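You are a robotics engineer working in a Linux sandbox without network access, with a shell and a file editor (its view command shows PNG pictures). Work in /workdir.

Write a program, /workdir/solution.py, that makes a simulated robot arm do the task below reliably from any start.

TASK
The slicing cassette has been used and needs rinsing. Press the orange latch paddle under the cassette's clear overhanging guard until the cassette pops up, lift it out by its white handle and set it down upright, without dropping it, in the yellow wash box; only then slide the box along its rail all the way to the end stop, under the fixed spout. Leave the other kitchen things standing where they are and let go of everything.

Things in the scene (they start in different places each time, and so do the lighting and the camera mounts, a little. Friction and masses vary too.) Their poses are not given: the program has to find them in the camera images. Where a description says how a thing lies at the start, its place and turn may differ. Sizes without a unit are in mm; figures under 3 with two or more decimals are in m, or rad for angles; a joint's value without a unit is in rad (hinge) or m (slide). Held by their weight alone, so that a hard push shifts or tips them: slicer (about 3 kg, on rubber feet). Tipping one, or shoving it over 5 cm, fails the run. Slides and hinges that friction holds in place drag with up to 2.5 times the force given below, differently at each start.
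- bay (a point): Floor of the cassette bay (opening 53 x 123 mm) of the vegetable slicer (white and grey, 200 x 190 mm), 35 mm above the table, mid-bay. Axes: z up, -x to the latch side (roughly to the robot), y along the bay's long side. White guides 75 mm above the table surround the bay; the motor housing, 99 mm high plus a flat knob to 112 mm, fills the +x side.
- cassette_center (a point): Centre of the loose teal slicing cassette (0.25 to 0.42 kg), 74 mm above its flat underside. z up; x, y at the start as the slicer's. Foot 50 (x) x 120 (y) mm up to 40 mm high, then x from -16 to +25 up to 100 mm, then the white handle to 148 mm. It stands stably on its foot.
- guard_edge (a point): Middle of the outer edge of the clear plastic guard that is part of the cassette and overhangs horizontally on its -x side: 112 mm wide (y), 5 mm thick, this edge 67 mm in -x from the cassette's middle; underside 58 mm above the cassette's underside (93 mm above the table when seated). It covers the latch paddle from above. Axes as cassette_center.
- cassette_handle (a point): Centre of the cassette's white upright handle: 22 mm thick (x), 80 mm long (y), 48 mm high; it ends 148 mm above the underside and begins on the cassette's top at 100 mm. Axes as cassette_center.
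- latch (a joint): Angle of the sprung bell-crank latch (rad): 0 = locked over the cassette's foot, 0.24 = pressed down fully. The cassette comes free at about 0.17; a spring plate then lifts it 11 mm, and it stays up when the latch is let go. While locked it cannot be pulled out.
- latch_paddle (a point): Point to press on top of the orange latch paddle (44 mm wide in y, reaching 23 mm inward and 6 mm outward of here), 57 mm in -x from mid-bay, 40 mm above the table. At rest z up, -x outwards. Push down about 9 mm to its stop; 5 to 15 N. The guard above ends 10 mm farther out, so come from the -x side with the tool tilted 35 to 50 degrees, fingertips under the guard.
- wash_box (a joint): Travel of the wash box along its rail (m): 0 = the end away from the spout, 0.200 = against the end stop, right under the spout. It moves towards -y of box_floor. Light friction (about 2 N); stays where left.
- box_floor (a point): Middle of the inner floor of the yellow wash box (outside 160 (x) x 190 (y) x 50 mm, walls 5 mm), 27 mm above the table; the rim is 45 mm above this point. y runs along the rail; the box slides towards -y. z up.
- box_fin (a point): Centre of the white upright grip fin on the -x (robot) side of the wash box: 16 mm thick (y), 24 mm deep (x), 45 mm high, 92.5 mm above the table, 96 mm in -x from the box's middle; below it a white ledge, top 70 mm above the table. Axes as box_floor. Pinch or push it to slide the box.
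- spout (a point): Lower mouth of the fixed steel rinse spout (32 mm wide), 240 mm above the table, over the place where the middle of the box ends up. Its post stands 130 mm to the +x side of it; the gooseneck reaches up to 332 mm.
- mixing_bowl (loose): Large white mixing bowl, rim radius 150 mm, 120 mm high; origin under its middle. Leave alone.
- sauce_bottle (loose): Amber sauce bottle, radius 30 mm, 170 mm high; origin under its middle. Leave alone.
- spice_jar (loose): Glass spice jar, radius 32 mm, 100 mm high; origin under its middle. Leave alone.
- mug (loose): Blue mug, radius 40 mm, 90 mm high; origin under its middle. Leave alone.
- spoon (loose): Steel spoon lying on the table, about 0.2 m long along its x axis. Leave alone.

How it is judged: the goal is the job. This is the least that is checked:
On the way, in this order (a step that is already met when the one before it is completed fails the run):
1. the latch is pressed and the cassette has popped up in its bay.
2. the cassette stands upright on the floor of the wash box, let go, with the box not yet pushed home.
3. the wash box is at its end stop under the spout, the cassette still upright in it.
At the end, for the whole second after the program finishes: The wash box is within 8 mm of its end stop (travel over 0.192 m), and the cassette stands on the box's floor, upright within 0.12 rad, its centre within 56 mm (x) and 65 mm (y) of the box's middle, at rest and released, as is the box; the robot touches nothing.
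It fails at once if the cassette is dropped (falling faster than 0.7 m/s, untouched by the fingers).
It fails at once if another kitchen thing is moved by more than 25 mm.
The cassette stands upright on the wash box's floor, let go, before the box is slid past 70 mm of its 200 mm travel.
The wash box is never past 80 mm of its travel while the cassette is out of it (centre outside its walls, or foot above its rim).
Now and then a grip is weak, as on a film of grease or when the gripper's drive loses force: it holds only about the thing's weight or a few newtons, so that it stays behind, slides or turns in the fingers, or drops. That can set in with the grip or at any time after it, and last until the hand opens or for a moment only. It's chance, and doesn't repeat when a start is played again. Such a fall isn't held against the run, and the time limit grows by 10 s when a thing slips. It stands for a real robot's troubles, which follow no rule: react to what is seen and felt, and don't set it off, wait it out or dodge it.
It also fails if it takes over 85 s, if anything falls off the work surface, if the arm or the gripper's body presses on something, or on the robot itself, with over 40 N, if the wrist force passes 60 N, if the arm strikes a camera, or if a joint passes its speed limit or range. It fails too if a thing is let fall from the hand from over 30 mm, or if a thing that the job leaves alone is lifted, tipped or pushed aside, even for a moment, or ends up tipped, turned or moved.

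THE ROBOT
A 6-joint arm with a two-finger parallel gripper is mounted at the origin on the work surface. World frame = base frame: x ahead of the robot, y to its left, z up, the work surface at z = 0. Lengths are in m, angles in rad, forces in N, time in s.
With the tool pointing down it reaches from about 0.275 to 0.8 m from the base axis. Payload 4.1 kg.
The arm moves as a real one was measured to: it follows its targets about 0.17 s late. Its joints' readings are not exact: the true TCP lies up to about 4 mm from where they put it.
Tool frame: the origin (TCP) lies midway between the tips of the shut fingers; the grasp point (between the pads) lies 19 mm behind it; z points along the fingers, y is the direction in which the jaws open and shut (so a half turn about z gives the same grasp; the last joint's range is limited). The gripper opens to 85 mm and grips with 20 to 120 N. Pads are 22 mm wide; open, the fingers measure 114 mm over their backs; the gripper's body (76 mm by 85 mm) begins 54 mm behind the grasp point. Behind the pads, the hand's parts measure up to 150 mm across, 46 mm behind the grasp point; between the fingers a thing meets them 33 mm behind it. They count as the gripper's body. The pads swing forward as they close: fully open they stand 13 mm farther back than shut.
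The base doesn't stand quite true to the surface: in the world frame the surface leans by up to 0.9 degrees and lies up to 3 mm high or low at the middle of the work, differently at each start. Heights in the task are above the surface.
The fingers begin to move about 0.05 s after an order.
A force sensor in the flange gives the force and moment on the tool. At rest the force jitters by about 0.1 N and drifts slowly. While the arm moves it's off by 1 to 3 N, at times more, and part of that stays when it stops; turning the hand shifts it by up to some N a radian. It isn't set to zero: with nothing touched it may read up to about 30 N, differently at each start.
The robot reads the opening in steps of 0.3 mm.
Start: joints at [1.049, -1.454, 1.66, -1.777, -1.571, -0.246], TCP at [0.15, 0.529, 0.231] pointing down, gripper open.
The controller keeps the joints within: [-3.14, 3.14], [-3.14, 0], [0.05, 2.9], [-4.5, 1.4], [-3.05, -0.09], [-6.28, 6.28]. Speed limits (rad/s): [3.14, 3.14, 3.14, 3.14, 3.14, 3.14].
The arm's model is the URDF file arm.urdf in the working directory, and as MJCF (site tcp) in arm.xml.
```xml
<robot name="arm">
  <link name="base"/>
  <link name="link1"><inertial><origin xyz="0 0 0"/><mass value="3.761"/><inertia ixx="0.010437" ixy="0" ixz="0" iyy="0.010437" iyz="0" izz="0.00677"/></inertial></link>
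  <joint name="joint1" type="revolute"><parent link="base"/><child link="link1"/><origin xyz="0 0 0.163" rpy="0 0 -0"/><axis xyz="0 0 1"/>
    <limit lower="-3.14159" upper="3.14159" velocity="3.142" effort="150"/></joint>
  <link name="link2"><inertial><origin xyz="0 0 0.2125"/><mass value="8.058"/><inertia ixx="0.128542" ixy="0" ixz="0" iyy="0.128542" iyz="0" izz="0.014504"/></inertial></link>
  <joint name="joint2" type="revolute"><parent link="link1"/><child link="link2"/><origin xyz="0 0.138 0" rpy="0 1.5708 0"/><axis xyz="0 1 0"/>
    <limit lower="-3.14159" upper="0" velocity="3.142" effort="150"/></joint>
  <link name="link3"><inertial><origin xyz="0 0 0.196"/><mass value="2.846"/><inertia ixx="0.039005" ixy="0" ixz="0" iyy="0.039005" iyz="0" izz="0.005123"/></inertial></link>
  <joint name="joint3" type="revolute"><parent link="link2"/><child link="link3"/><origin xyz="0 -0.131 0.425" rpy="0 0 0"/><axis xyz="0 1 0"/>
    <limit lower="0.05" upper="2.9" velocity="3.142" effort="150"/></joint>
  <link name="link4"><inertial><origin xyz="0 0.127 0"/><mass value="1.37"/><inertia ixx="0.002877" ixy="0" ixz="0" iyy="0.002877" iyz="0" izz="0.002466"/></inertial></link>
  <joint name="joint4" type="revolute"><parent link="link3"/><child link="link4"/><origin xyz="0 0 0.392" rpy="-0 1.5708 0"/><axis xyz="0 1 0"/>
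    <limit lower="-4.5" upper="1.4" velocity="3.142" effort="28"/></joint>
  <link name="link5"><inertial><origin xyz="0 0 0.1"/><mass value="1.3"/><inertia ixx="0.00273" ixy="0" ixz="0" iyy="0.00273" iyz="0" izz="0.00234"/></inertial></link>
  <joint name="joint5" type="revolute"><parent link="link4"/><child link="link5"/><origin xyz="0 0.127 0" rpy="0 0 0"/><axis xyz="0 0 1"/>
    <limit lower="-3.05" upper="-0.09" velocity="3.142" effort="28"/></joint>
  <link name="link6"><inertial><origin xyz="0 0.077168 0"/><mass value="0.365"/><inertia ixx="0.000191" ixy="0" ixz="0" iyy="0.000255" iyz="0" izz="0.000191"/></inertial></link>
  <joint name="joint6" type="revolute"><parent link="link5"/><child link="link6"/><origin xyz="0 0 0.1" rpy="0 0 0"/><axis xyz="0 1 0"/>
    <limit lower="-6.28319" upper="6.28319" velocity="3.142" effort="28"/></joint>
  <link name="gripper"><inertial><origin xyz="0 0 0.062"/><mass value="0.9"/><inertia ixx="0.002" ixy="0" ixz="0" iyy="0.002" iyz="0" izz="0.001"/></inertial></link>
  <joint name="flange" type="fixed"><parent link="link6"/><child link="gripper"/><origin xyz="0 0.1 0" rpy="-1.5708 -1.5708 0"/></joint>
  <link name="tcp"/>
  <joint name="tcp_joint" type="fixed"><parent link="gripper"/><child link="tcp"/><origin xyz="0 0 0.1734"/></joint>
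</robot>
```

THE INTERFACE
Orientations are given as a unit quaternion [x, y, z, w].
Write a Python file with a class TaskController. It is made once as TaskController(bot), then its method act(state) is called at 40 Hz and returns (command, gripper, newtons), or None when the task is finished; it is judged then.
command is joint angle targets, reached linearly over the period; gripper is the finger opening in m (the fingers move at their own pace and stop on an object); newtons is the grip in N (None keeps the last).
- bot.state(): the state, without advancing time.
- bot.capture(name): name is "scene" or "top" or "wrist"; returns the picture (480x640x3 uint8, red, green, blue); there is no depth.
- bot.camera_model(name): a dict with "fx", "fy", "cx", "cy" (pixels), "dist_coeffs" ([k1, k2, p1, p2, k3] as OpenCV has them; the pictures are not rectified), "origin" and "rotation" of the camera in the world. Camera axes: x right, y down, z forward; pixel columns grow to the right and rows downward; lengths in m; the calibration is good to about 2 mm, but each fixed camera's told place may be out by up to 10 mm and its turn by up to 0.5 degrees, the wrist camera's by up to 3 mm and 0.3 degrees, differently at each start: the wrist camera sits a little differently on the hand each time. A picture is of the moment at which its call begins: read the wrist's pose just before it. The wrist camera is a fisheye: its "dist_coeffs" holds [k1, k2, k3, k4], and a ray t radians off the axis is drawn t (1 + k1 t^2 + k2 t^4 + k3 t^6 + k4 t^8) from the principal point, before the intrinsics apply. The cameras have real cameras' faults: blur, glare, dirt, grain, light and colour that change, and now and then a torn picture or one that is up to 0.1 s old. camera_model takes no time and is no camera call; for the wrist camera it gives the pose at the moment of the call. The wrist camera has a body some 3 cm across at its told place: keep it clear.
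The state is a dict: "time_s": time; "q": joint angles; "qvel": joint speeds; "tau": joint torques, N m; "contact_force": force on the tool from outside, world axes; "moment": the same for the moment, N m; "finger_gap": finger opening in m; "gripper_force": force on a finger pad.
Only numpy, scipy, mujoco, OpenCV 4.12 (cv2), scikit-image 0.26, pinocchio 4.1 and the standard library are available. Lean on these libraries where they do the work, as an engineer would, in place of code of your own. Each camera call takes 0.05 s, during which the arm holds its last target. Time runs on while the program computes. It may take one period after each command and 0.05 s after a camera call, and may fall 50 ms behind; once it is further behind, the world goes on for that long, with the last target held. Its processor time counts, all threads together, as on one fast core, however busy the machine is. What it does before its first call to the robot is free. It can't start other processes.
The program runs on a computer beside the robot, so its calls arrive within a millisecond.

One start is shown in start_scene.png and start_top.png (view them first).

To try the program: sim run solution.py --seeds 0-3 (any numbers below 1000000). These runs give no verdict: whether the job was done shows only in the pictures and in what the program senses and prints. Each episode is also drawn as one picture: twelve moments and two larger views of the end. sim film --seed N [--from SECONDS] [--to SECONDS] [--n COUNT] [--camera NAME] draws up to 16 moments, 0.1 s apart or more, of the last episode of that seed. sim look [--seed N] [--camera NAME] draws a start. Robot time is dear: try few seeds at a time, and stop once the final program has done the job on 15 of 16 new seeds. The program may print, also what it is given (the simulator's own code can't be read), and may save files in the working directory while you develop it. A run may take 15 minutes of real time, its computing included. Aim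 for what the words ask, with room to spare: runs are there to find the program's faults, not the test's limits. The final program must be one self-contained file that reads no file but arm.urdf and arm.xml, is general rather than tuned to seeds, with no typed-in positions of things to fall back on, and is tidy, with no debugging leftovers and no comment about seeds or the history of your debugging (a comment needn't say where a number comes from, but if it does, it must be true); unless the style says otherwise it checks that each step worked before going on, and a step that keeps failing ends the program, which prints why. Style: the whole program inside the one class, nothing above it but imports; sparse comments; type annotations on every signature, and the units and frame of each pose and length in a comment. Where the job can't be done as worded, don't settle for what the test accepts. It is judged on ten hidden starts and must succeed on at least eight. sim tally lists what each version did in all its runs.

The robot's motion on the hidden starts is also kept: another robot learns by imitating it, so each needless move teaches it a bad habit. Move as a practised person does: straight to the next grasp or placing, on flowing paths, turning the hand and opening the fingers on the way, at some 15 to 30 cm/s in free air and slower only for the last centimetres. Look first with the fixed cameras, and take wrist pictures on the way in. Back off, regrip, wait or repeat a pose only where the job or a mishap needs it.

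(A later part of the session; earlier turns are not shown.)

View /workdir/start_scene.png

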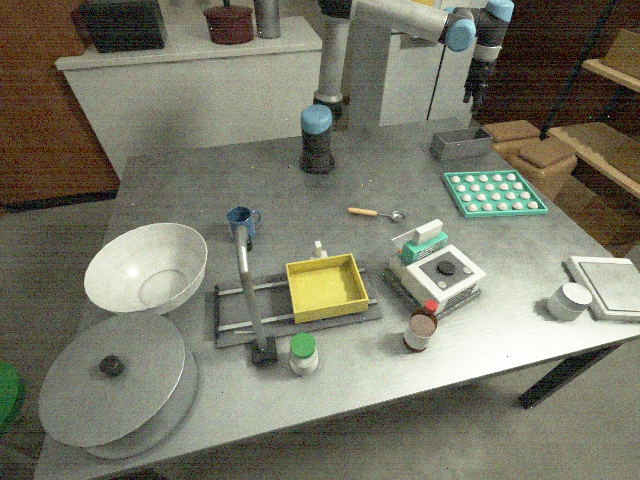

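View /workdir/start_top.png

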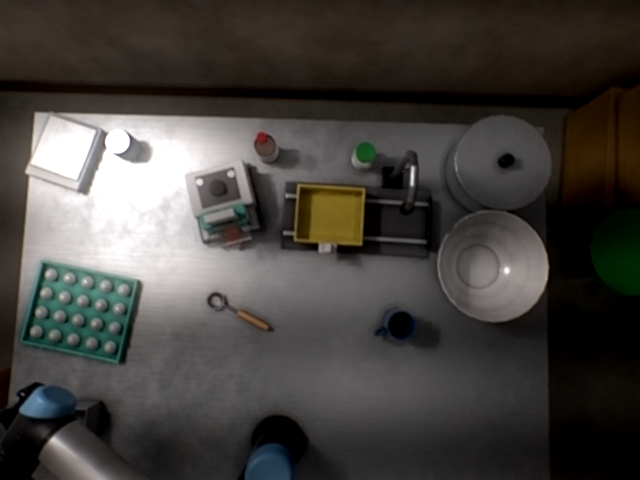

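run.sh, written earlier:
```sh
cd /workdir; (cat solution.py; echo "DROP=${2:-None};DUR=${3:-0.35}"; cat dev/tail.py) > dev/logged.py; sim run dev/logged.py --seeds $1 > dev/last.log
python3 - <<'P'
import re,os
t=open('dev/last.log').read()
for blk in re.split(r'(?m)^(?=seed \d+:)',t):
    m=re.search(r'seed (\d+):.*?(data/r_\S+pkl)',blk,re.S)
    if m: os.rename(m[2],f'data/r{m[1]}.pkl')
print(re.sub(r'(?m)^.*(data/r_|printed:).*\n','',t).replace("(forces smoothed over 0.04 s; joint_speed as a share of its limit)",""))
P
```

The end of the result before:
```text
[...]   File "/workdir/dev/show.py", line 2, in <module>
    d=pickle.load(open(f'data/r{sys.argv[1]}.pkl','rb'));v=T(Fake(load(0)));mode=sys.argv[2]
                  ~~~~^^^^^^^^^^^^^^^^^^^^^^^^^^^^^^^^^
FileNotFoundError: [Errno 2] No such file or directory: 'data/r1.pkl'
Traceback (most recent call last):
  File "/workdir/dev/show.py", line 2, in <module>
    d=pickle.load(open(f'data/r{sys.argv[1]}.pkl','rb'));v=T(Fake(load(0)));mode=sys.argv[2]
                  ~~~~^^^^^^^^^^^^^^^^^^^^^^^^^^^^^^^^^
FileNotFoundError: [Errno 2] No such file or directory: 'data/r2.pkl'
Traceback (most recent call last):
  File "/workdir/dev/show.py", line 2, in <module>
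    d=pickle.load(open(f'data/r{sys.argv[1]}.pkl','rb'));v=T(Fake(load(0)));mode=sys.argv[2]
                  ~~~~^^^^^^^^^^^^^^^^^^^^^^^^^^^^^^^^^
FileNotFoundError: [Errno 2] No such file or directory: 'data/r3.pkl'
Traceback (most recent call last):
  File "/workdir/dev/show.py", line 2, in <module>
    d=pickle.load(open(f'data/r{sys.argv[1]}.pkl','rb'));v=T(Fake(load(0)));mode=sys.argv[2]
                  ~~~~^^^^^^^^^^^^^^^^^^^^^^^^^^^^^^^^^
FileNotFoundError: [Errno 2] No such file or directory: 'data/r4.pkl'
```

```bash
cd /workdir; cat > dev/ed.py <<'E'
s=open('/workdir/solution.py').read()
def rep(a,b):
    global s
    assert s.count(a)==1,(s.count(a),a)
    s=s.replace(a,b);open('/workdir/solution.py','w').write(s)
def func(name,new):
    global s
    import re
    a=s.index("    def %s("%name);m=re.search(r"\n\n    (def |@|# ----)",s[a:]);b=a+m.start() if m else len(s)-1
    s=s[:a]+new.strip("\n")+s[b:];open('/workdir/solution.py','w').write(s)
E
PYTHONPATH=dev python3 - <<'E'
from ed import *
rep("spacing: float = 0.008) ->","spacing: float = 0.008, axes: Sequence[int] = (0, 1, 2)) ->")
rep("along their edges; the thing's own frame","on the edges along `axes`; the thing's own frame")
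rep("zip(low, high), range(3),","zip(low, high), axes,")
rep("self.RAIL, 0.005)","self.RAIL, 0.003, axes=(0,))")
E
cat > dev/t3.py <<'E'
from u import *;from solution import TaskController as T;import time
for s in range(24):
    v=T(Fake(load(s)));t=time.process_time();n=len(list(v.survey()));t=time.process_time()-t
    print(s,n,'%.2f %.3f'%(t,v.way),v.bottle[:3,3].round(2),v.jar[:3,3].round(2),v.carry_height().round(3))
E
OMP_NUM_THREADS=1 python3 dev/t3.py && bash dev/run.sh 1; python3 dev/show.py 1 f | grep wrist
```

```text
0 0 0.16 0.174 [ 0.79 -0.07  0.  ] [0.78 0.14 0.  ] 0.228
1 0 0.15 0.203 [ 0.77 -0.06  0.  ] [0.81 0.03 0.  ] 0.228
2 0 0.15 0.188 [ 0.86 -0.03  0.  ] [ 0.76 -0.01  0.  ] 0.228
3 0 0.15 0.177 [0.77 0.05 0.  ] [ 0.67 -0.03  0.  ] 0.228
4 0 0.15 0.190 [ 0.8  -0.08  0.  ] [0.8  0.09 0.  ] 0.228
5 0 0.15 0.203 [ 0.81 -0.09  0.  ] [0.83 0.03 0.  ] 0.228
6 0 0.15 0.196 [ 0.72 -0.04  0.  ] [0.73 0.09 0.  ] 0.228
7 0 0.16 0.198 [ 0.79 -0.07  0.  ] [0.74 0.07 0.  ] 0.228
8 0 0.14 0.200 [0.74 0.05 0.  ] [ 0.78 -0.08  0.  ] 0.228
9 0 0.15 0.203 [ 0.76 -0.08  0.  ] [0.78 0.06 0.  ] 0.228
10 0 0.15 0.172 [0.81 0.05 0.  ] [ 0.8  -0.06  0.  ] 0.228
11 0 0.21 0.178 [0.78 0.07 0.  ] [ 0.8  -0.08  0.  ] 0.228
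12 0 0.15 0.201 [0.78 0.08 0.  ] [ 0.83 -0.07  0.  ] 0.228
13 0 0.15 0.207 [0.83 0.09 0.  ] [ 0.78 -0.09  0.  ] 0.228
14 0 0.15 0.209 [0.81 0.06 0.  ] [ 0.76 -0.09  0.  ] 0.228
15 0 0.15 0.178 [ 0.83 -0.05  0.  ] [0.85 0.06 0.  ] 0.228
16 0 0.15 0.193 [0.8 0.  0. ] [ 0.74 -0.07  0.  ] 0.228
17 0 0.16 0.169 [ 0.8  -0.07  0.  ] [0.8  0.07 0.  ] 0.228
18 0 0.16 0.189 [ 0.79 -0.1   0.  ] [0.8  0.01 0.  ] 0.228
19 0 0.16 0.164 [0.77 0.07 0.  ] [ 0.76 -0.05  0.  ] 0.228
20 0 0.16 0.195 [ 0.77 -0.05  0.  ] [0.78 0.08 0.  ] 0.228
21 0 0.15 0.162 [0.78 0.07 0.  ] [ 0.82 -0.05  0.  ] 0.228
22 0 0.15 0.187 [0.88 0.17 0.  ] [ 0.88 -0.09  0.  ] 0.228
23 0 0.15 0.209 [ 0.78 -0.07  0.  ] [0.75 0.05 0.  ] 0.228
seed 1: ran (16.51 s, 0.11 s of it while the program computed)
  peaks : {'wrist_N': 32.35, 'joint_speed': 0.76}
    WAY 0.19264366619026496 0.009356333809735107
    Done: the cassette stands in the wash box under the spout.
seed 1 drawn, picture: /workdir/pics/film_33_1.png
1 run

2 wrist 1.88 v=302 loaded [630.5 253.   -8.6] [-0.   0.2 21.4] 0.78 
3 wrist 2.23 v=242 loaded [629.4 256.   -7.1] [ 0.1  0.4 21.8] 0.72 
4 wrist 2.43 v=187 loaded [629.5 256.8  -6.4] [ 0.1  0.5 21.4] 0.78 
5 wrist 2.81 v= 83 loaded [629.2 257.6  -5.6] [ 0.1  0.7 21.2] 0.75 
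6 wrist 3.06 v= 97 loaded [629.4 257.6  -5.4] [-0.1  0.6 21.2] 0.73 
7 wrist 4.36 v= 31 cassette [629.2 258.   41.1] [ 0.3  0.7 21.4] 0.79 inhand [-52.5  -0.9  -6.3]
8 wrist 6.08 v= 98 cassette [633.6 259.7  40.8] [ 0.2  1.  21.7] 0.80 inhand [-14.5  -0.1 166. ]
9 wrist 6.23 v= 85 cassette [633.1 259.2  41.4] [ 0.1  1.2 21.8] 0.85 inhand [ -7.1   0.2 157.1]
10 wrist 6.36 v=106 cassette [633.4 259.3  41.2] [ 0.2  1.1 21.8] 0.65 inhand [ -5.4   0.2 144.5]
11 wrist 7.38 v=111 cassette [634.5 259.   56.1] [-0.5  1.5 21.8] 0.54 inhand [ -2.6  -0.3 108.5]
12 wrist 8.48 v=284 cassette [599.1 143.  113.7] [-0.3  1.  15.7] 0.42 inhand [ -2.8   0.2 108.1]
12 wrist 8.48 v=284 box [ 509.  -116.7   -1.9] [-0.   0.   2.5] 0.96 
13 wrist 8.78 v=305 cassette [571.4  57.6 113.4] [-0.1  0.6 11.2] 0.45 inhand [ -2.7   0.2 108.4]
13 wrist 8.78 v=305 box [ 507.1 -116.6   -0.1] [-0.   0.1  2.5] 0.78 
14 wrist 9.08 v=255 cassette [545.3 -23.7 114.8] [0.4 0.3 6.9] 0.71 inhand [ -2.9   1.1 107. ]
14 wrist 9.08 v=255 box [ 511.3 -117.6   -0.6] [-0.   0.   2.4] 0.92 
15 wrist 10.66 v=  4 cassette [ 516.6 -110.7   25.8] [-0.2  0.9  1.6] 0.56 inhand [ -4.4   0.2 106.5]
15 wrist 10.66 v=  4 cassette [629.8 257.3  40. ] [ 0.1  0.6 21.3] 0.00 inhand [-242.4 -300.    91. ]
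16 wrist 10.71 v=  3 box [ 511.4 -117.1   -1.8] [-0.   0.1  2.4] 0.76 
17 wrist 15.16 v= 61 box [ 520.5 -307.1   -1.3] [0.  0.2 2.4] 0.97 
17 wrist 15.16 v= 61 cassette [ 526.3 -299.5   23.9] [0.7 0.3 2.6] 0.86 inhand [-103.5   30.3  107.8]
```

```bash
cd /workdir; PYTHONPATH=dev python3 - <<'E'
from ed import *
rep("(-75, 75, -105, -95, 9, 32, DARK), (-61, -49, -95, 320,","(-75, 75, -115, -105, 9, 32, DARK), (-61, -49, -105, 310,")
rep("(49, 61, -95, 320,","(49, 61, -105, 310,")
E
bash dev/run.sh 2-7; for s in 2 3 4 5 6 7; do python3 dev/show.py $s f | grep wrist;echo; done; python3 dev/show.py 1 pl 3.3 4.6 2
```

View /workdir/dev/a.png

```text
seed 2: ran (17.0 s, 0.12 s of it while the program computed)
  peaks : {'wrist_N': 32.02, 'joint_speed': 0.73}
    WAY 0.18131217950031964 -0.0053121795003195915
    Done: the cassette stands in the wash box under the spout.
seed 3: ran (16.39 s, 0.12 s of it while the program computed)
  peaks : {'wrist_N': 30.86, 'joint_speed': 0.79}
    WAY 0.16568427390232182 -0.0006842739023217859
    Done: the cassette stands in the wash box under the spout.
seed 4: ran (16.25 s, 0.12 s of it while the program computed)
  peaks : {'wrist_N': 30.25, 'joint_speed': 0.76}
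    WAY 0.18062229940512364 0.0023777005948764085
    Done: the cassette stands in the wash box under the spout.
seed 5: ran (16.67 s, 0.12 s of it while the program computed)
  peaks : {'wrist_N': 30.29, 'joint_speed': 0.76}
    WAY 0.19184660440379217 -0.0008466044037921117
    Done: the cassette stands in the wash box under the spout.
seed 6: ran (16.62 s, 0.12 s of it while the program computed)
  peaks : {'wrist_N': 25.42, 'joint_speed': 0.76}
    WAY 0.1850948429192981 -9.484291929803823e-05
    Done: the cassette stands in the wash box under the spout.
seed 7: ran (20.33 s, 0.13 s of it while the program computed)
  peaks : {'wrist_N': 28.48, 'joint_speed': 0.75}
    The cassette is not standing in the box; taking it again.
    WAY 0.1880661710623608 -0.003066171062360734
    Done: the cassette stands in the wash box under the spout.
seed 2 drawn, picture: /workdir/pics/film_39_2.png
seed 3 drawn, picture: /workdir/pics/film_39_3.png
seed 4 drawn, picture: /workdir/pics/film_39_4.png
seed 5 drawn, picture: /workdir/pics/film_39_5.png
seed 6 drawn, picture: /workdir/pics/film_39_6.png
seed 7 drawn, picture: /workdir/pics/film_39_7.png
6 run

2 wrist 2.15 v=292 loaded [655.9 211.2  -4.8] [ 0.3 -0.6 25.8] 0.76 
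3 wrist 2.50 v=223 loaded [655.3 214.6  -3.7] [ 0.5 -0.6 25.7] 0.67 
4 wrist 2.70 v=168 loaded [655.8 215.5  -3.4] [ 0.5 -0.7 25.5] 0.71 
5 wrist 3.10 v= 76 loaded [655.4 216.6  -2.6] [ 0.5 -0.5 25.5] 0.70 
6 wrist 3.35 v= 97 loaded [655.1 216.5  -2.3] [ 0.4 -0.5 25.4] 0.65 
7 wrist 4.60 v= 38 cassette [654.5 216.1  43.9] [ 0.7 -0.8 25.4] 0.71 inhand [-52.7  -1.   -3.8]
8 wrist 6.28 v=116 cassette [655.7 219.7  44. ] [ 0.5 -0.4 25.9] 0.69 inhand [-15.4  -3.3 166.2]
9 wrist 6.42 v= 78 cassette [655.7 219.6  44.3] [ 0.5 -0.5 26.1] 0.78 inhand [ -5.9  -2.9 159. ]
10 wrist 6.58 v=109 cassette [655.5 219.7  44.7] [ 0.5 -0.4 26.3] 0.85 inhand [ -3.7  -3.  144. ]
11 wrist 7.58 v=109 cassette [655.7 219.3  61.5] [ 0.5 -0.3 26.1] 0.60 inhand [ -0.8   0.2 106.5]
12 wrist 8.32 v=205 cassette [641.1 176.2 117.5] [ 0.3 -0.3 23.3] 0.65 inhand [ -0.7   0.3 107.1]
12 wrist 8.32 v=205 box [536.5 -81.9  -3. ] [ 0.  -0.   6.2] 0.98 
13 wrist 8.62 v=291 cassette [616.  103.7 117. ] [ 0.  -0.1 18.5] 0.85 inhand [ -0.8  -0.3 107.9]
13 wrist 8.62 v=291 box [537.6 -81.2  -2. ] [-0.1 -0.1  6.2] 0.97 
14 wrist 8.93 v=279 cassette [586.7  20.5 117.2] [ 0.1  0.1 12.9] 0.83 inhand [ -0.7   0.1 107.7]
14 wrist 8.93 v=279 box [537.8 -82.2  -3.3] [-0.   0.   5.9] 0.95 
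15 wrist 10.57 v=  5 cassette [546.1 -75.5  23.7] [0.4 0.4 5.6] 0.71 inhand [ -2.7   0.5 106.1]
15 wrist 10.57 v=  5 cassette [655.  215.5  43. ] [ 0.5 -0.6 25.5] 0.00 inhand [-224.3 -215.    90.8]
16 wrist 10.62 v=  3 box [540.2 -81.7  -4.1] [ 0.  -0.   6.1] 0.95 
17 wrist 15.65 v= 47 box [ 567.7 -256.8   -5.1] [0.  0.  6.2] 0.64 
17 wrist 15.65 v= 47 cassette [ 567.6 -250.2   19.9] [ 1.  -0.6  6.5] 0.84 inhand [-103.7   30.2  112.5]

2 wrist 1.64 v=309 loaded [566.8 295.   -3.1] [ 0.2 -0.3 23.8] 0.70 
3 wrist 1.99 v=243 loaded [571.3 295.8  -5.6] [ 0.2 -0.7 22.9] 0.74 
4 wrist 2.19 v=179 loaded [571.2 297.1  -4.9] [ 0.4 -0.7 22.6] 0.73 
5 wrist 2.57 v= 88 loaded [570.8 298.   -3.7] [ 0.1 -0.7 22.7] 0.64 
6 wrist 2.82 v= 98 loaded [570.4 297.8  -3.3] [ 0.  -0.6 22.8] 0.65 
7 wrist 4.22 v= 44 cassette [570.2 297.7  43.1] [ 0.  -0.7 22.7] 0.74 inhand [-53.1  -0.7  -6.8]
8 wrist 5.92 v= 98 cassette [570.8 302.8  42.4] [-0.1 -0.7 23.1] 0.70 inhand [-11.6  -4.8 166.5]
9 wrist 6.07 v= 84 cassette [570.3 303.1  43.3] [-0.1 -0.7 23.4] 0.65 inhand [ -4.   -5.3 157.1]
10 wrist 6.22 v=113 cassette [568.9 306.4  43.9] [-0.1 -0.8 23.4] 0.68 inhand [ -2.3  -8.5 141. ]
11 wrist 7.22 v=109 cassette [568.9 306.8  62.5] [ 3.5  0.1 23.5] 0.75 inhand [ -1.    2.9 104.5]
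12 wrist 8.17 v=253 cassette [561.9 223.5 110.4] [ 3.6  0.2 17. ] 0.65 inhand [ -1.2   6.4 112.9]
12 wrist 8.17 v=253 box [521.  -49.9  -5.3] [ 0.  -0.1 -5.3] 1.00 
13 wrist 8.47 v=303 cassette [553.6 136.7 110.3] [ 2.7  0.2 10.1] 0.63 inhand [ -1.1   6.5 113.1]
13 wrist 8.47 v=303 box [521.4 -51.4  -6. ] [-0.  -0.2 -5.3] 0.98 
14 wrist 8.77 v=270 cassette [544.7  50.4 110.3] [3.3 0.  3. ] 0.75 inhand [ -1.2   6.6 113. ]
14 wrist 8.77 v=270 box [522.5 -50.3  -5.1] [-0.1 -0.2 -5.4] 0.98 
15 wrist 10.27 v=  5 cassette [531.4 -50.9  23.9] [ 1.3  0.1 -4.4] 0.66 inhand [ -3.7  13.9 111.1]
15 wrist 10.27 v=  5 cassette [570.5 297.2  41.7] [ 0.2 -0.7 22.7] 0.00 inhand [-167.4 -294.2   95.7]
16 wrist 10.32 v=  4 box [523.  -49.5  -5.8] [-0.  -0.2 -5.3] 0.89 
17 wrist 15.04 v= 48 box [ 508.8 -213.    -6. ] [-0.  -0.2 -5.2] 0.97 
17 wrist 15.04 v= 48 cassette [ 518.8 -214.4   20.7] [ 0.6 -1.2 -3.8] 0.81 inhand [-104.    41.4  110.6]

2 wrist 1.93 v=300 loaded [659.6 250.6  -6.5] [-0.   0.3 10.2] 0.73 
3 wrist 2.27 v=242 loaded [659.9 251.9  -5.5] [-0.1  0.4  9.9] 0.71 
4 wrist 2.48 v=191 loaded [660.6 252.7  -4.9] [-0.1  0.3 10. ] 0.69 
5 wrist 2.85 v= 89 loaded [659.3 253.3  -3.9] [-0.3  0.6  9.8] 0.81 
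6 wrist 3.10 v= 98 loaded [659.2 253.2  -3.8] [-0.4  0.6  9.8] 0.79 
7 wrist 4.35 v= 40 cassette [659.9 254.1  42.4] [-0.3  0.5  9.8] 0.78 inhand [-53.1  -1.   -3.8]
8 wrist 6.03 v=116 cassette [659.4 253.7  41.5] [-0.3  0.6 10.1] 0.79 inhand [-11.1   0.3 167.2]
9 wrist 6.17 v= 79 cassette [659.2 253.4  40.6] [-0.4  0.7 10.3] 0.78 inhand [ -1.7   0.4 161.3]
10 wrist 6.33 v=111 cassette [659.2 253.5  40.5] [-0.4  0.7 10.3] 0.78 inhand [ -0.    0.4 146.7]
11 wrist 7.33 v=113 cassette [659.4 253.3  54.5] [-0.7  1.  10.3] 0.83 inhand [ -1.1  -0.3 110.2]
12 wrist 7.92 v=145 cassette [660.  233.6 112.2] [-0.6  0.8  9.1] 0.89 inhand [ -1.2  -0.2 110. ]
12 wrist 7.92 v=145 box [651.5 -30.7  -3.3] [-0.1  0.1 -6. ] 0.92 
13 wrist 8.22 v=269 cassette [658.2 170.2 113.2] [-0.4  0.7  5.4] 0.87 inhand [ -1.2  -0.3 110. ]
13 wrist 8.22 v=269 box [651.4 -33.7  -4. ] [-0.1  0.1 -6.2] 0.91 
14 wrist 8.53 v=286 cassette [655.9  84.6 114.8] [-0.   0.4  0.5] 0.82 inhand [ -1.1  -0.  108.5]
14 wrist 8.53 v=286 box [652.  -32.6  -3.4] [-0.1  0.  -6.1] 0.76 
15 wrist 10.15 v=  5 cassette [659.9 -29.   23.7] [-0.2  1.2 -6.9] 0.89 inhand [ -3.3   0.2 106.8]
15 wrist 10.15 v=  5 cassette [660.  253.1  41.6] [-0.2  0.5  9.8] 0.00 inhand [ -49.9 -277.2   87.8]
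16 wrist 10.20 v=  4 box [652.3 -30.3  -3.6] [-0.1  0.1 -6.1] 0.88 
17 wrist 14.90 v= 48 box [ 634.1 -209.6   -3.1] [-0.   0.2 -6. ] 0.99 
17 wrist 14.90 v= 48 cassette [ 643.5 -207.6   21.3] [ 0.   0.7 -6.1] 0.85 inhand [-106.9   35.4  109.9]

2 wrist 1.75 v=306 loaded [633.9 321.   -2.2] [ 0.3 -0.4 21.7] 0.78 
3 wrist 2.10 v=248 loaded [633.6 323.3  -0.6] [ 0.5 -0.4 21.9] 0.72 
4 wrist 2.30 v=189 loaded [633.2 324.2   0.6] [ 0.5 -0.4 21.8] 0.74 
5 wrist 2.70 v= 85 loaded [633.3 324.8   1.3] [ 0.6 -0.3 21.8] 0.76 
6 wrist 2.95 v= 97 loaded [633.2 324.9   1.5] [ 0.5 -0.4 21.6] 0.75 
7 wrist 4.22 v= 34 cassette [632.5 324.6  48. ] [ 0.9 -0.3 21.8] 0.82 inhand [-52.6  -0.7  -6.3]
8 wrist 5.90 v=116 cassette [631.7 323.4  47. ] [ 0.8 -0.2 22.2] 0.88 inhand [-10.8   0.7 167.3]
9 wrist 6.05 v= 79 cassette [631.7 323.4  46.9] [ 0.8 -0.2 22.5] 0.57 inhand [ -1.3   0.6 160.5]
10 wrist 6.20 v=110 cassette [631.6 323.4  46.6] [ 0.8 -0.2 22.4] 0.62 inhand [  0.5   0.6 146.1]
11 wrist 7.20 v=112 cassette [631.9 322.8  62.8] [ 0.7 -0.1 22.4] 0.56 inhand [ -0.5   0.3 108.2]
12 wrist 8.15 v=259 cassette [634.3 236.1 120.5] [ 0.9 -0.1 15.4] 0.62 inhand [ -0.4   0.6 108.3]
12 wrist 8.15 v=259 box [629.4 -36.7  -3.8] [ 0.   0.  -6.6] 0.94 
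13 wrist 8.45 v=304 cassette [636.7 149.4 120.1] [ 0.6 -0.1  8.3] 0.69 inhand [ -0.4   0.4 108.6]
13 wrist 8.45 v=304 box [629.8 -37.   -4. ] [ 0.  -0.  -6.8] 0.98 
14 wrist 8.75 v=267 cassette [638.8  61.4 119.8] [ 0.3 -0.1  1.2] 0.68 inhand [ -0.4   0.6 108.9]
14 wrist 8.75 v=267 box [630.5 -37.1  -4. ] [ 0.  -0.  -6.9] 0.98 
15 wrist 10.38 v=  3 cassette [639.  -32.5  22.6] [ 0.4  0.7 -7.5] 0.63 inhand [ -2.4   0.7 109. ]
15 wrist 10.38 v=  3 cassette [633. 324.  47.] [ 0.5 -0.4 21.8] 0.00 inhand [-126.9 -332.2   88.3]
16 wrist 10.43 v=  3 box [631.  -36.   -4.8] [ 0.   0.  -6.8] 0.81 
17 wrist 15.32 v= 61 box [ 609.6 -226.6   -6.7] [ 0.1  0.  -6.8] 0.96 
17 wrist 15.32 v= 61 cassette [ 618.6 -222.4   18.5] [ 1.1 -0.1 -6.4] 0.86 inhand [-105.4   36.   110.4]

2 wrist 1.82 v=304 loaded [614.1 256.2  -2.9] [ 0.   0.2 20.4] 0.72 
3 wrist 2.17 v=246 loaded [612.5 258.2  -1.3] [ 0.2  0.3 20.3] 0.68 
4 wrist 2.38 v=190 loaded [611.7 259.4  -0.4] [ 0.2  0.5 20.1] 0.77 
5 wrist 2.75 v= 81 loaded [610.5 260.4   0.6] [ 0.1  0.6 20.1] 0.77 
6 wrist 3.00 v= 97 loaded [610.5 260.5   0.8] [-0.   0.6 20.1] 0.76 
7 wrist 4.40 v= 37 cassette [610.9 260.8  47.2] [ 0.2  0.4 20.1] 0.75 inhand [-52.8  -1.1  -7.8]
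8 wrist 6.10 v= 98 cassette [612.7 263.   47.5] [ 0.2  0.5 20.5] 0.81 inhand [-12.   -1.7 165.4]
9 wrist 6.25 v= 86 cassette [612.6 263.4  47.9] [ 0.   0.8 20.3] 0.74 inhand [ -5.4  -2.2 156.7]
10 wrist 6.40 v=112 cassette [612.7 262.5  47.2] [ 0.1  0.7 20.5] 0.66 inhand [ -3.   -1.  141.9]
11 wrist 7.40 v=109 cassette [612.8 262.1  60.7] [-0.2  0.8 20.5] 0.72 inhand [ -0.4   0.2 110.6]
12 wrist 8.12 v=188 cassette [610.1 226.8 117.3] [ 0.   0.7 17.4] 0.72 inhand [ -0.4   0.5 110.2]
12 wrist 8.12 v=188 box [574.7 -37.6   1.5] [-0.1  0.1 -5.9] 0.91 
13 wrist 8.43 v=286 cassette [602.8 154.  117.6] [-0.1  0.6 11. ] 0.83 inhand [ -0.4   0.4 110.2]
13 wrist 8.43 v=286 box [574.9 -39.7   0.8] [-0.1  0.1 -6.1] 0.90 
14 wrist 8.72 v=280 cassette [594.1  67.7 117.9] [0.2 0.4 3.4] 0.86 inhand [ -0.5   0.4 109.9]
14 wrist 8.72 v=280 box [575.8 -38.5   1.5] [-0.1  0.1 -6. ] 0.77 
15 wrist 10.38 v=  3 cassette [583.7 -34.8  29.1] [-0.   1.2 -6.7] 0.80 inhand [ -2.9   0.9 106.8]
15 wrist 10.38 v=  3 cassette [611.5 259.9  46.1] [ 0.1  0.5 20.1] 0.00 inhand [-128.3 -265.6   89.6]
16 wrist 10.43 v=  4 box [576.3 -36.8   1.2] [-0.1  0.1 -5.9] 0.78 
17 wrist 15.28 v= 48 box [ 557.8 -219.5    0.9] [-0.   0.2 -5.8] 0.99 
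17 wrist 15.28 v= 48 cassette [ 566.7 -215.9   25.5] [ 0.5  0.5 -5.5] 0.87 inhand [-105.2   34.5  110.5]

2 wrist 1.71 v=307 loaded [639.  302.7   1.9] [ 0.3 -0.3  6.3] 0.65 
3 wrist 2.06 v=254 loaded [640.7 303.1   1.7] [ 0.4 -0.4  5.6] 0.68 
4 wrist 2.26 v=199 loaded [641.  304.2   2.2] [ 0.6 -0.4  5.5] 0.77 
5 wrist 2.66 v= 96 loaded [640.  305.4   3. ] [ 0.4 -0.2  5.6] 0.72 
6 wrist 2.91 v= 98 loaded [639.8 305.5   3.3] [ 0.3 -0.2  5.6] 0.75 
7 wrist 4.23 v= 34 cassette [639.2 305.3  49.8] [ 0.1 -0.3  5.5] 0.75 inhand [-52.1  -0.8  -7.1]
8 wrist 5.96 v= 98 cassette [642.  309.3  49.2] [ 0.  -0.2  6.2] 0.67 inhand [-12.4  -3.8 166.4]
9 wrist 6.11 v= 84 cassette [641.7 310.3  49.5] [-0.  -0.2  6.4] 0.71 inhand [ -4.9  -4.9 157.7]
10 wrist 6.23 v=105 cassette [641.6 310.9  49.8] [ 0.  -0.2  6.5] 0.63 inhand [ -3.3  -5.3 144.7]
11 wrist 7.26 v=111 cassette [641.8 313.9  59.5] [4.4 0.4 6.5] 0.83 inhand [ -1.9   5.1 113.5]
12 wrist 7.51 v= 58 cassette [641.7 314.6  64.5] [5.1 0.5 6.5] 0.79 inhand [ -1.9   5.8 113.3]
13 wrist 8.61 v=  8 cassette [641.7 302.7  48.1] [-0.9  0.3  6.3] 0.92 inhand [ -2.1  12.2 112.1]
13 wrist 8.61 v=  8 cassette [641.  304.   48.8] [-0.2  0.6  6.4] 0.87 inhand [ -2.   12.2 111.1]
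14 wrist 9.23 v= 45 cassette [641.6 303.4  48.5] [-0.9  0.3  6.6] 0.73 inhand [  0.3   0.8 159.3]
15 wrist 9.38 v= 67 cassette [641.6 303.4  49. ] [-0.9  0.3  6.6] 0.81 inhand [  0.3  -0.4 155.6]
16 wrist 9.53 v=109 cassette [641.6 303.3  49.1] [-0.8  0.3  6.6] 0.76 inhand [  0.3  -0.4 140.8]
17 wrist 10.53 v=111 cassette [641.9 305.6  64. ] [0.1 0.7 6.6] 0.83 inhand [ -1.7  -0.5 108.7]
18 wrist 11.46 v=247 cassette [632.9 231.  121.8] [0.3 0.5 4.6] 0.70 inhand [ -2.   -0.  108.4]
18 wrist 11.46 v=247 box [593.2 -43.4  -0.6] [ 0.   0.  -3.1] 0.99 
19 wrist 11.76 v=302 cassette [622.3 147.3 121.7] [0.2 0.4 2.3] 0.73 inhand [ -1.9  -0.1 108.6]
19 wrist 11.76 v=302 box [593.4 -43.9  -0. ] [ 0.  -0.  -3.2] 1.00 
20 wrist 12.06 v=272 cassette [611.   60.7 116. ] [ 0.5  0.3 -0.1] 0.73 inhand [ -2.2  -0.3 114.3]
20 wrist 12.06 v=272 box [593.6 -44.4  -0.4] [ 0.1 -0.  -3.2] 0.95 
21 wrist 13.93 v=  4 cassette [602.5 -39.4  26.8] [ 0.3  0.1 -3.3] 0.83 inhand [ -3.5   0.2 107.3]
21 wrist 13.93 v=  4 cassette [640.1 304.4  48.6] [ 0.4 -0.3  5.6] 0.00 inhand [ -73.7 -337.8   88.3]
22 wrist 13.98 v=  2 box [594.  -42.9  -0.8] [ 0.1 -0.  -3.2] 0.85 
23 wrist 18.98 v= 61 box [ 583.9 -228.5   -2. ] [ 0.1  0.  -3.1] 0.97 
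23 wrist 18.98 v= 61 cassette [ 592.4 -224.2   24.3] [ 0.7 -0.4 -2.9] 0.73 inhand [-103.5   33.3  109.3]

3.31 [-60.9  -0.9  56. ] v70 [-7.2 -1.2 -4.3] 0.0 0 unlatch
3.36 [-57.8  -0.7  55. ] v58 [-7.5 -1.3 -4.2] 0.0 0 unlatch
3.41 [-55.4  -0.5  54.1] v45 [-6.5 -1.6 -3.7] 0.0 0 unlatch
3.46 [-53.7  -0.3  53.3] v33 [-6.9 -1.7 -3.4] 0.0 0 unlatch
3.51 [-52.7  -0.2  52.3] v25 [-7.  -1.1 -4.2] 0.0 0 unlatch
3.56 [-52.1  -0.1  51.2] v21 [-6.7 -1.4 -4.2] 0.0 0 unlatch
3.61 [-51.8  -0.   50.2] v20 [-6.8 -1.3 -4.2] 0.0 0 unlatch
3.66 [-51.7  -0.   49.2] v11 [-8.7 -2.2 -0.9] -0.0 2 unlatch
3.71 [-51.6  -0.   48.5] v17 [-13.9  -3.9   2.6] -0.0 3 unlatch
3.76 [-51.7  -0.   47.7] v18 [-14.4  -4.1   2.5] -0.0 4 unlatch
3.81 [-51.7  -0.   46.7] v19 [-15.8  -4.4   3.5] -0.0 4 unlatch
3.86 [-51.8  -0.   45.7] v19 [-15.8  -4.6   3.9] -0.0 4 unlatch
3.91 [-52.   -0.   44.7] v20 [-17.3  -5.4   4.6] -0.0 5 unlatch
3.96 [-52.1  -0.   43.6] v20 [-15.1  -4.7   2.7] -0.0 4 unlatch
4.01 [-52.2  -0.   42.6] v20 [-15.3  -4.5   2.8] -0.0 4 unlatch
4.06 [-52.3  -0.   41.6] v19 [-14.6  -4.5   3. ] -0.0 4 unlatch
4.11 [-52.4  -0.   40.7] v19 [-13.8  -4.2   2.9] -0.0 4 unlatch
4.16 [-52.3  -0.1  40. ] v6 [-20.   -6.5  12.5] -0.0 10 unlatch
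4.21 [-52.3  -0.   39.6] v5 [-26.   -8.8  20. ] -0.0 14 unlatch/wait
4.26 [-52.2  -0.   39.6] v5 [-28.2  -9.5  21.4] -0.0 15 unlatch/wait
4.31 [-52.4  -0.   40.1] v12 [-18.7  -6.   10.7] -0.0 9 unlatch/wait
4.36 [-52.9  -0.   40.9] v31 [-5.5 -0.8  0.7] -0.0 3 unlatch/wait
4.46 [-55.   -0.1  45.2] v51 [-6.8 -1.5 -3.9] -0.0 0 unlatch/wait
4.51 [-57.5  -0.1  47.5] v82 [-6.  -1.1 -4.5] 0.0 0 unlatch/wait
4.56 [-61.4  -0.   50.1] v103 [-5.8 -1.1 -3.9] 0.0 0 unlatch/wait
```

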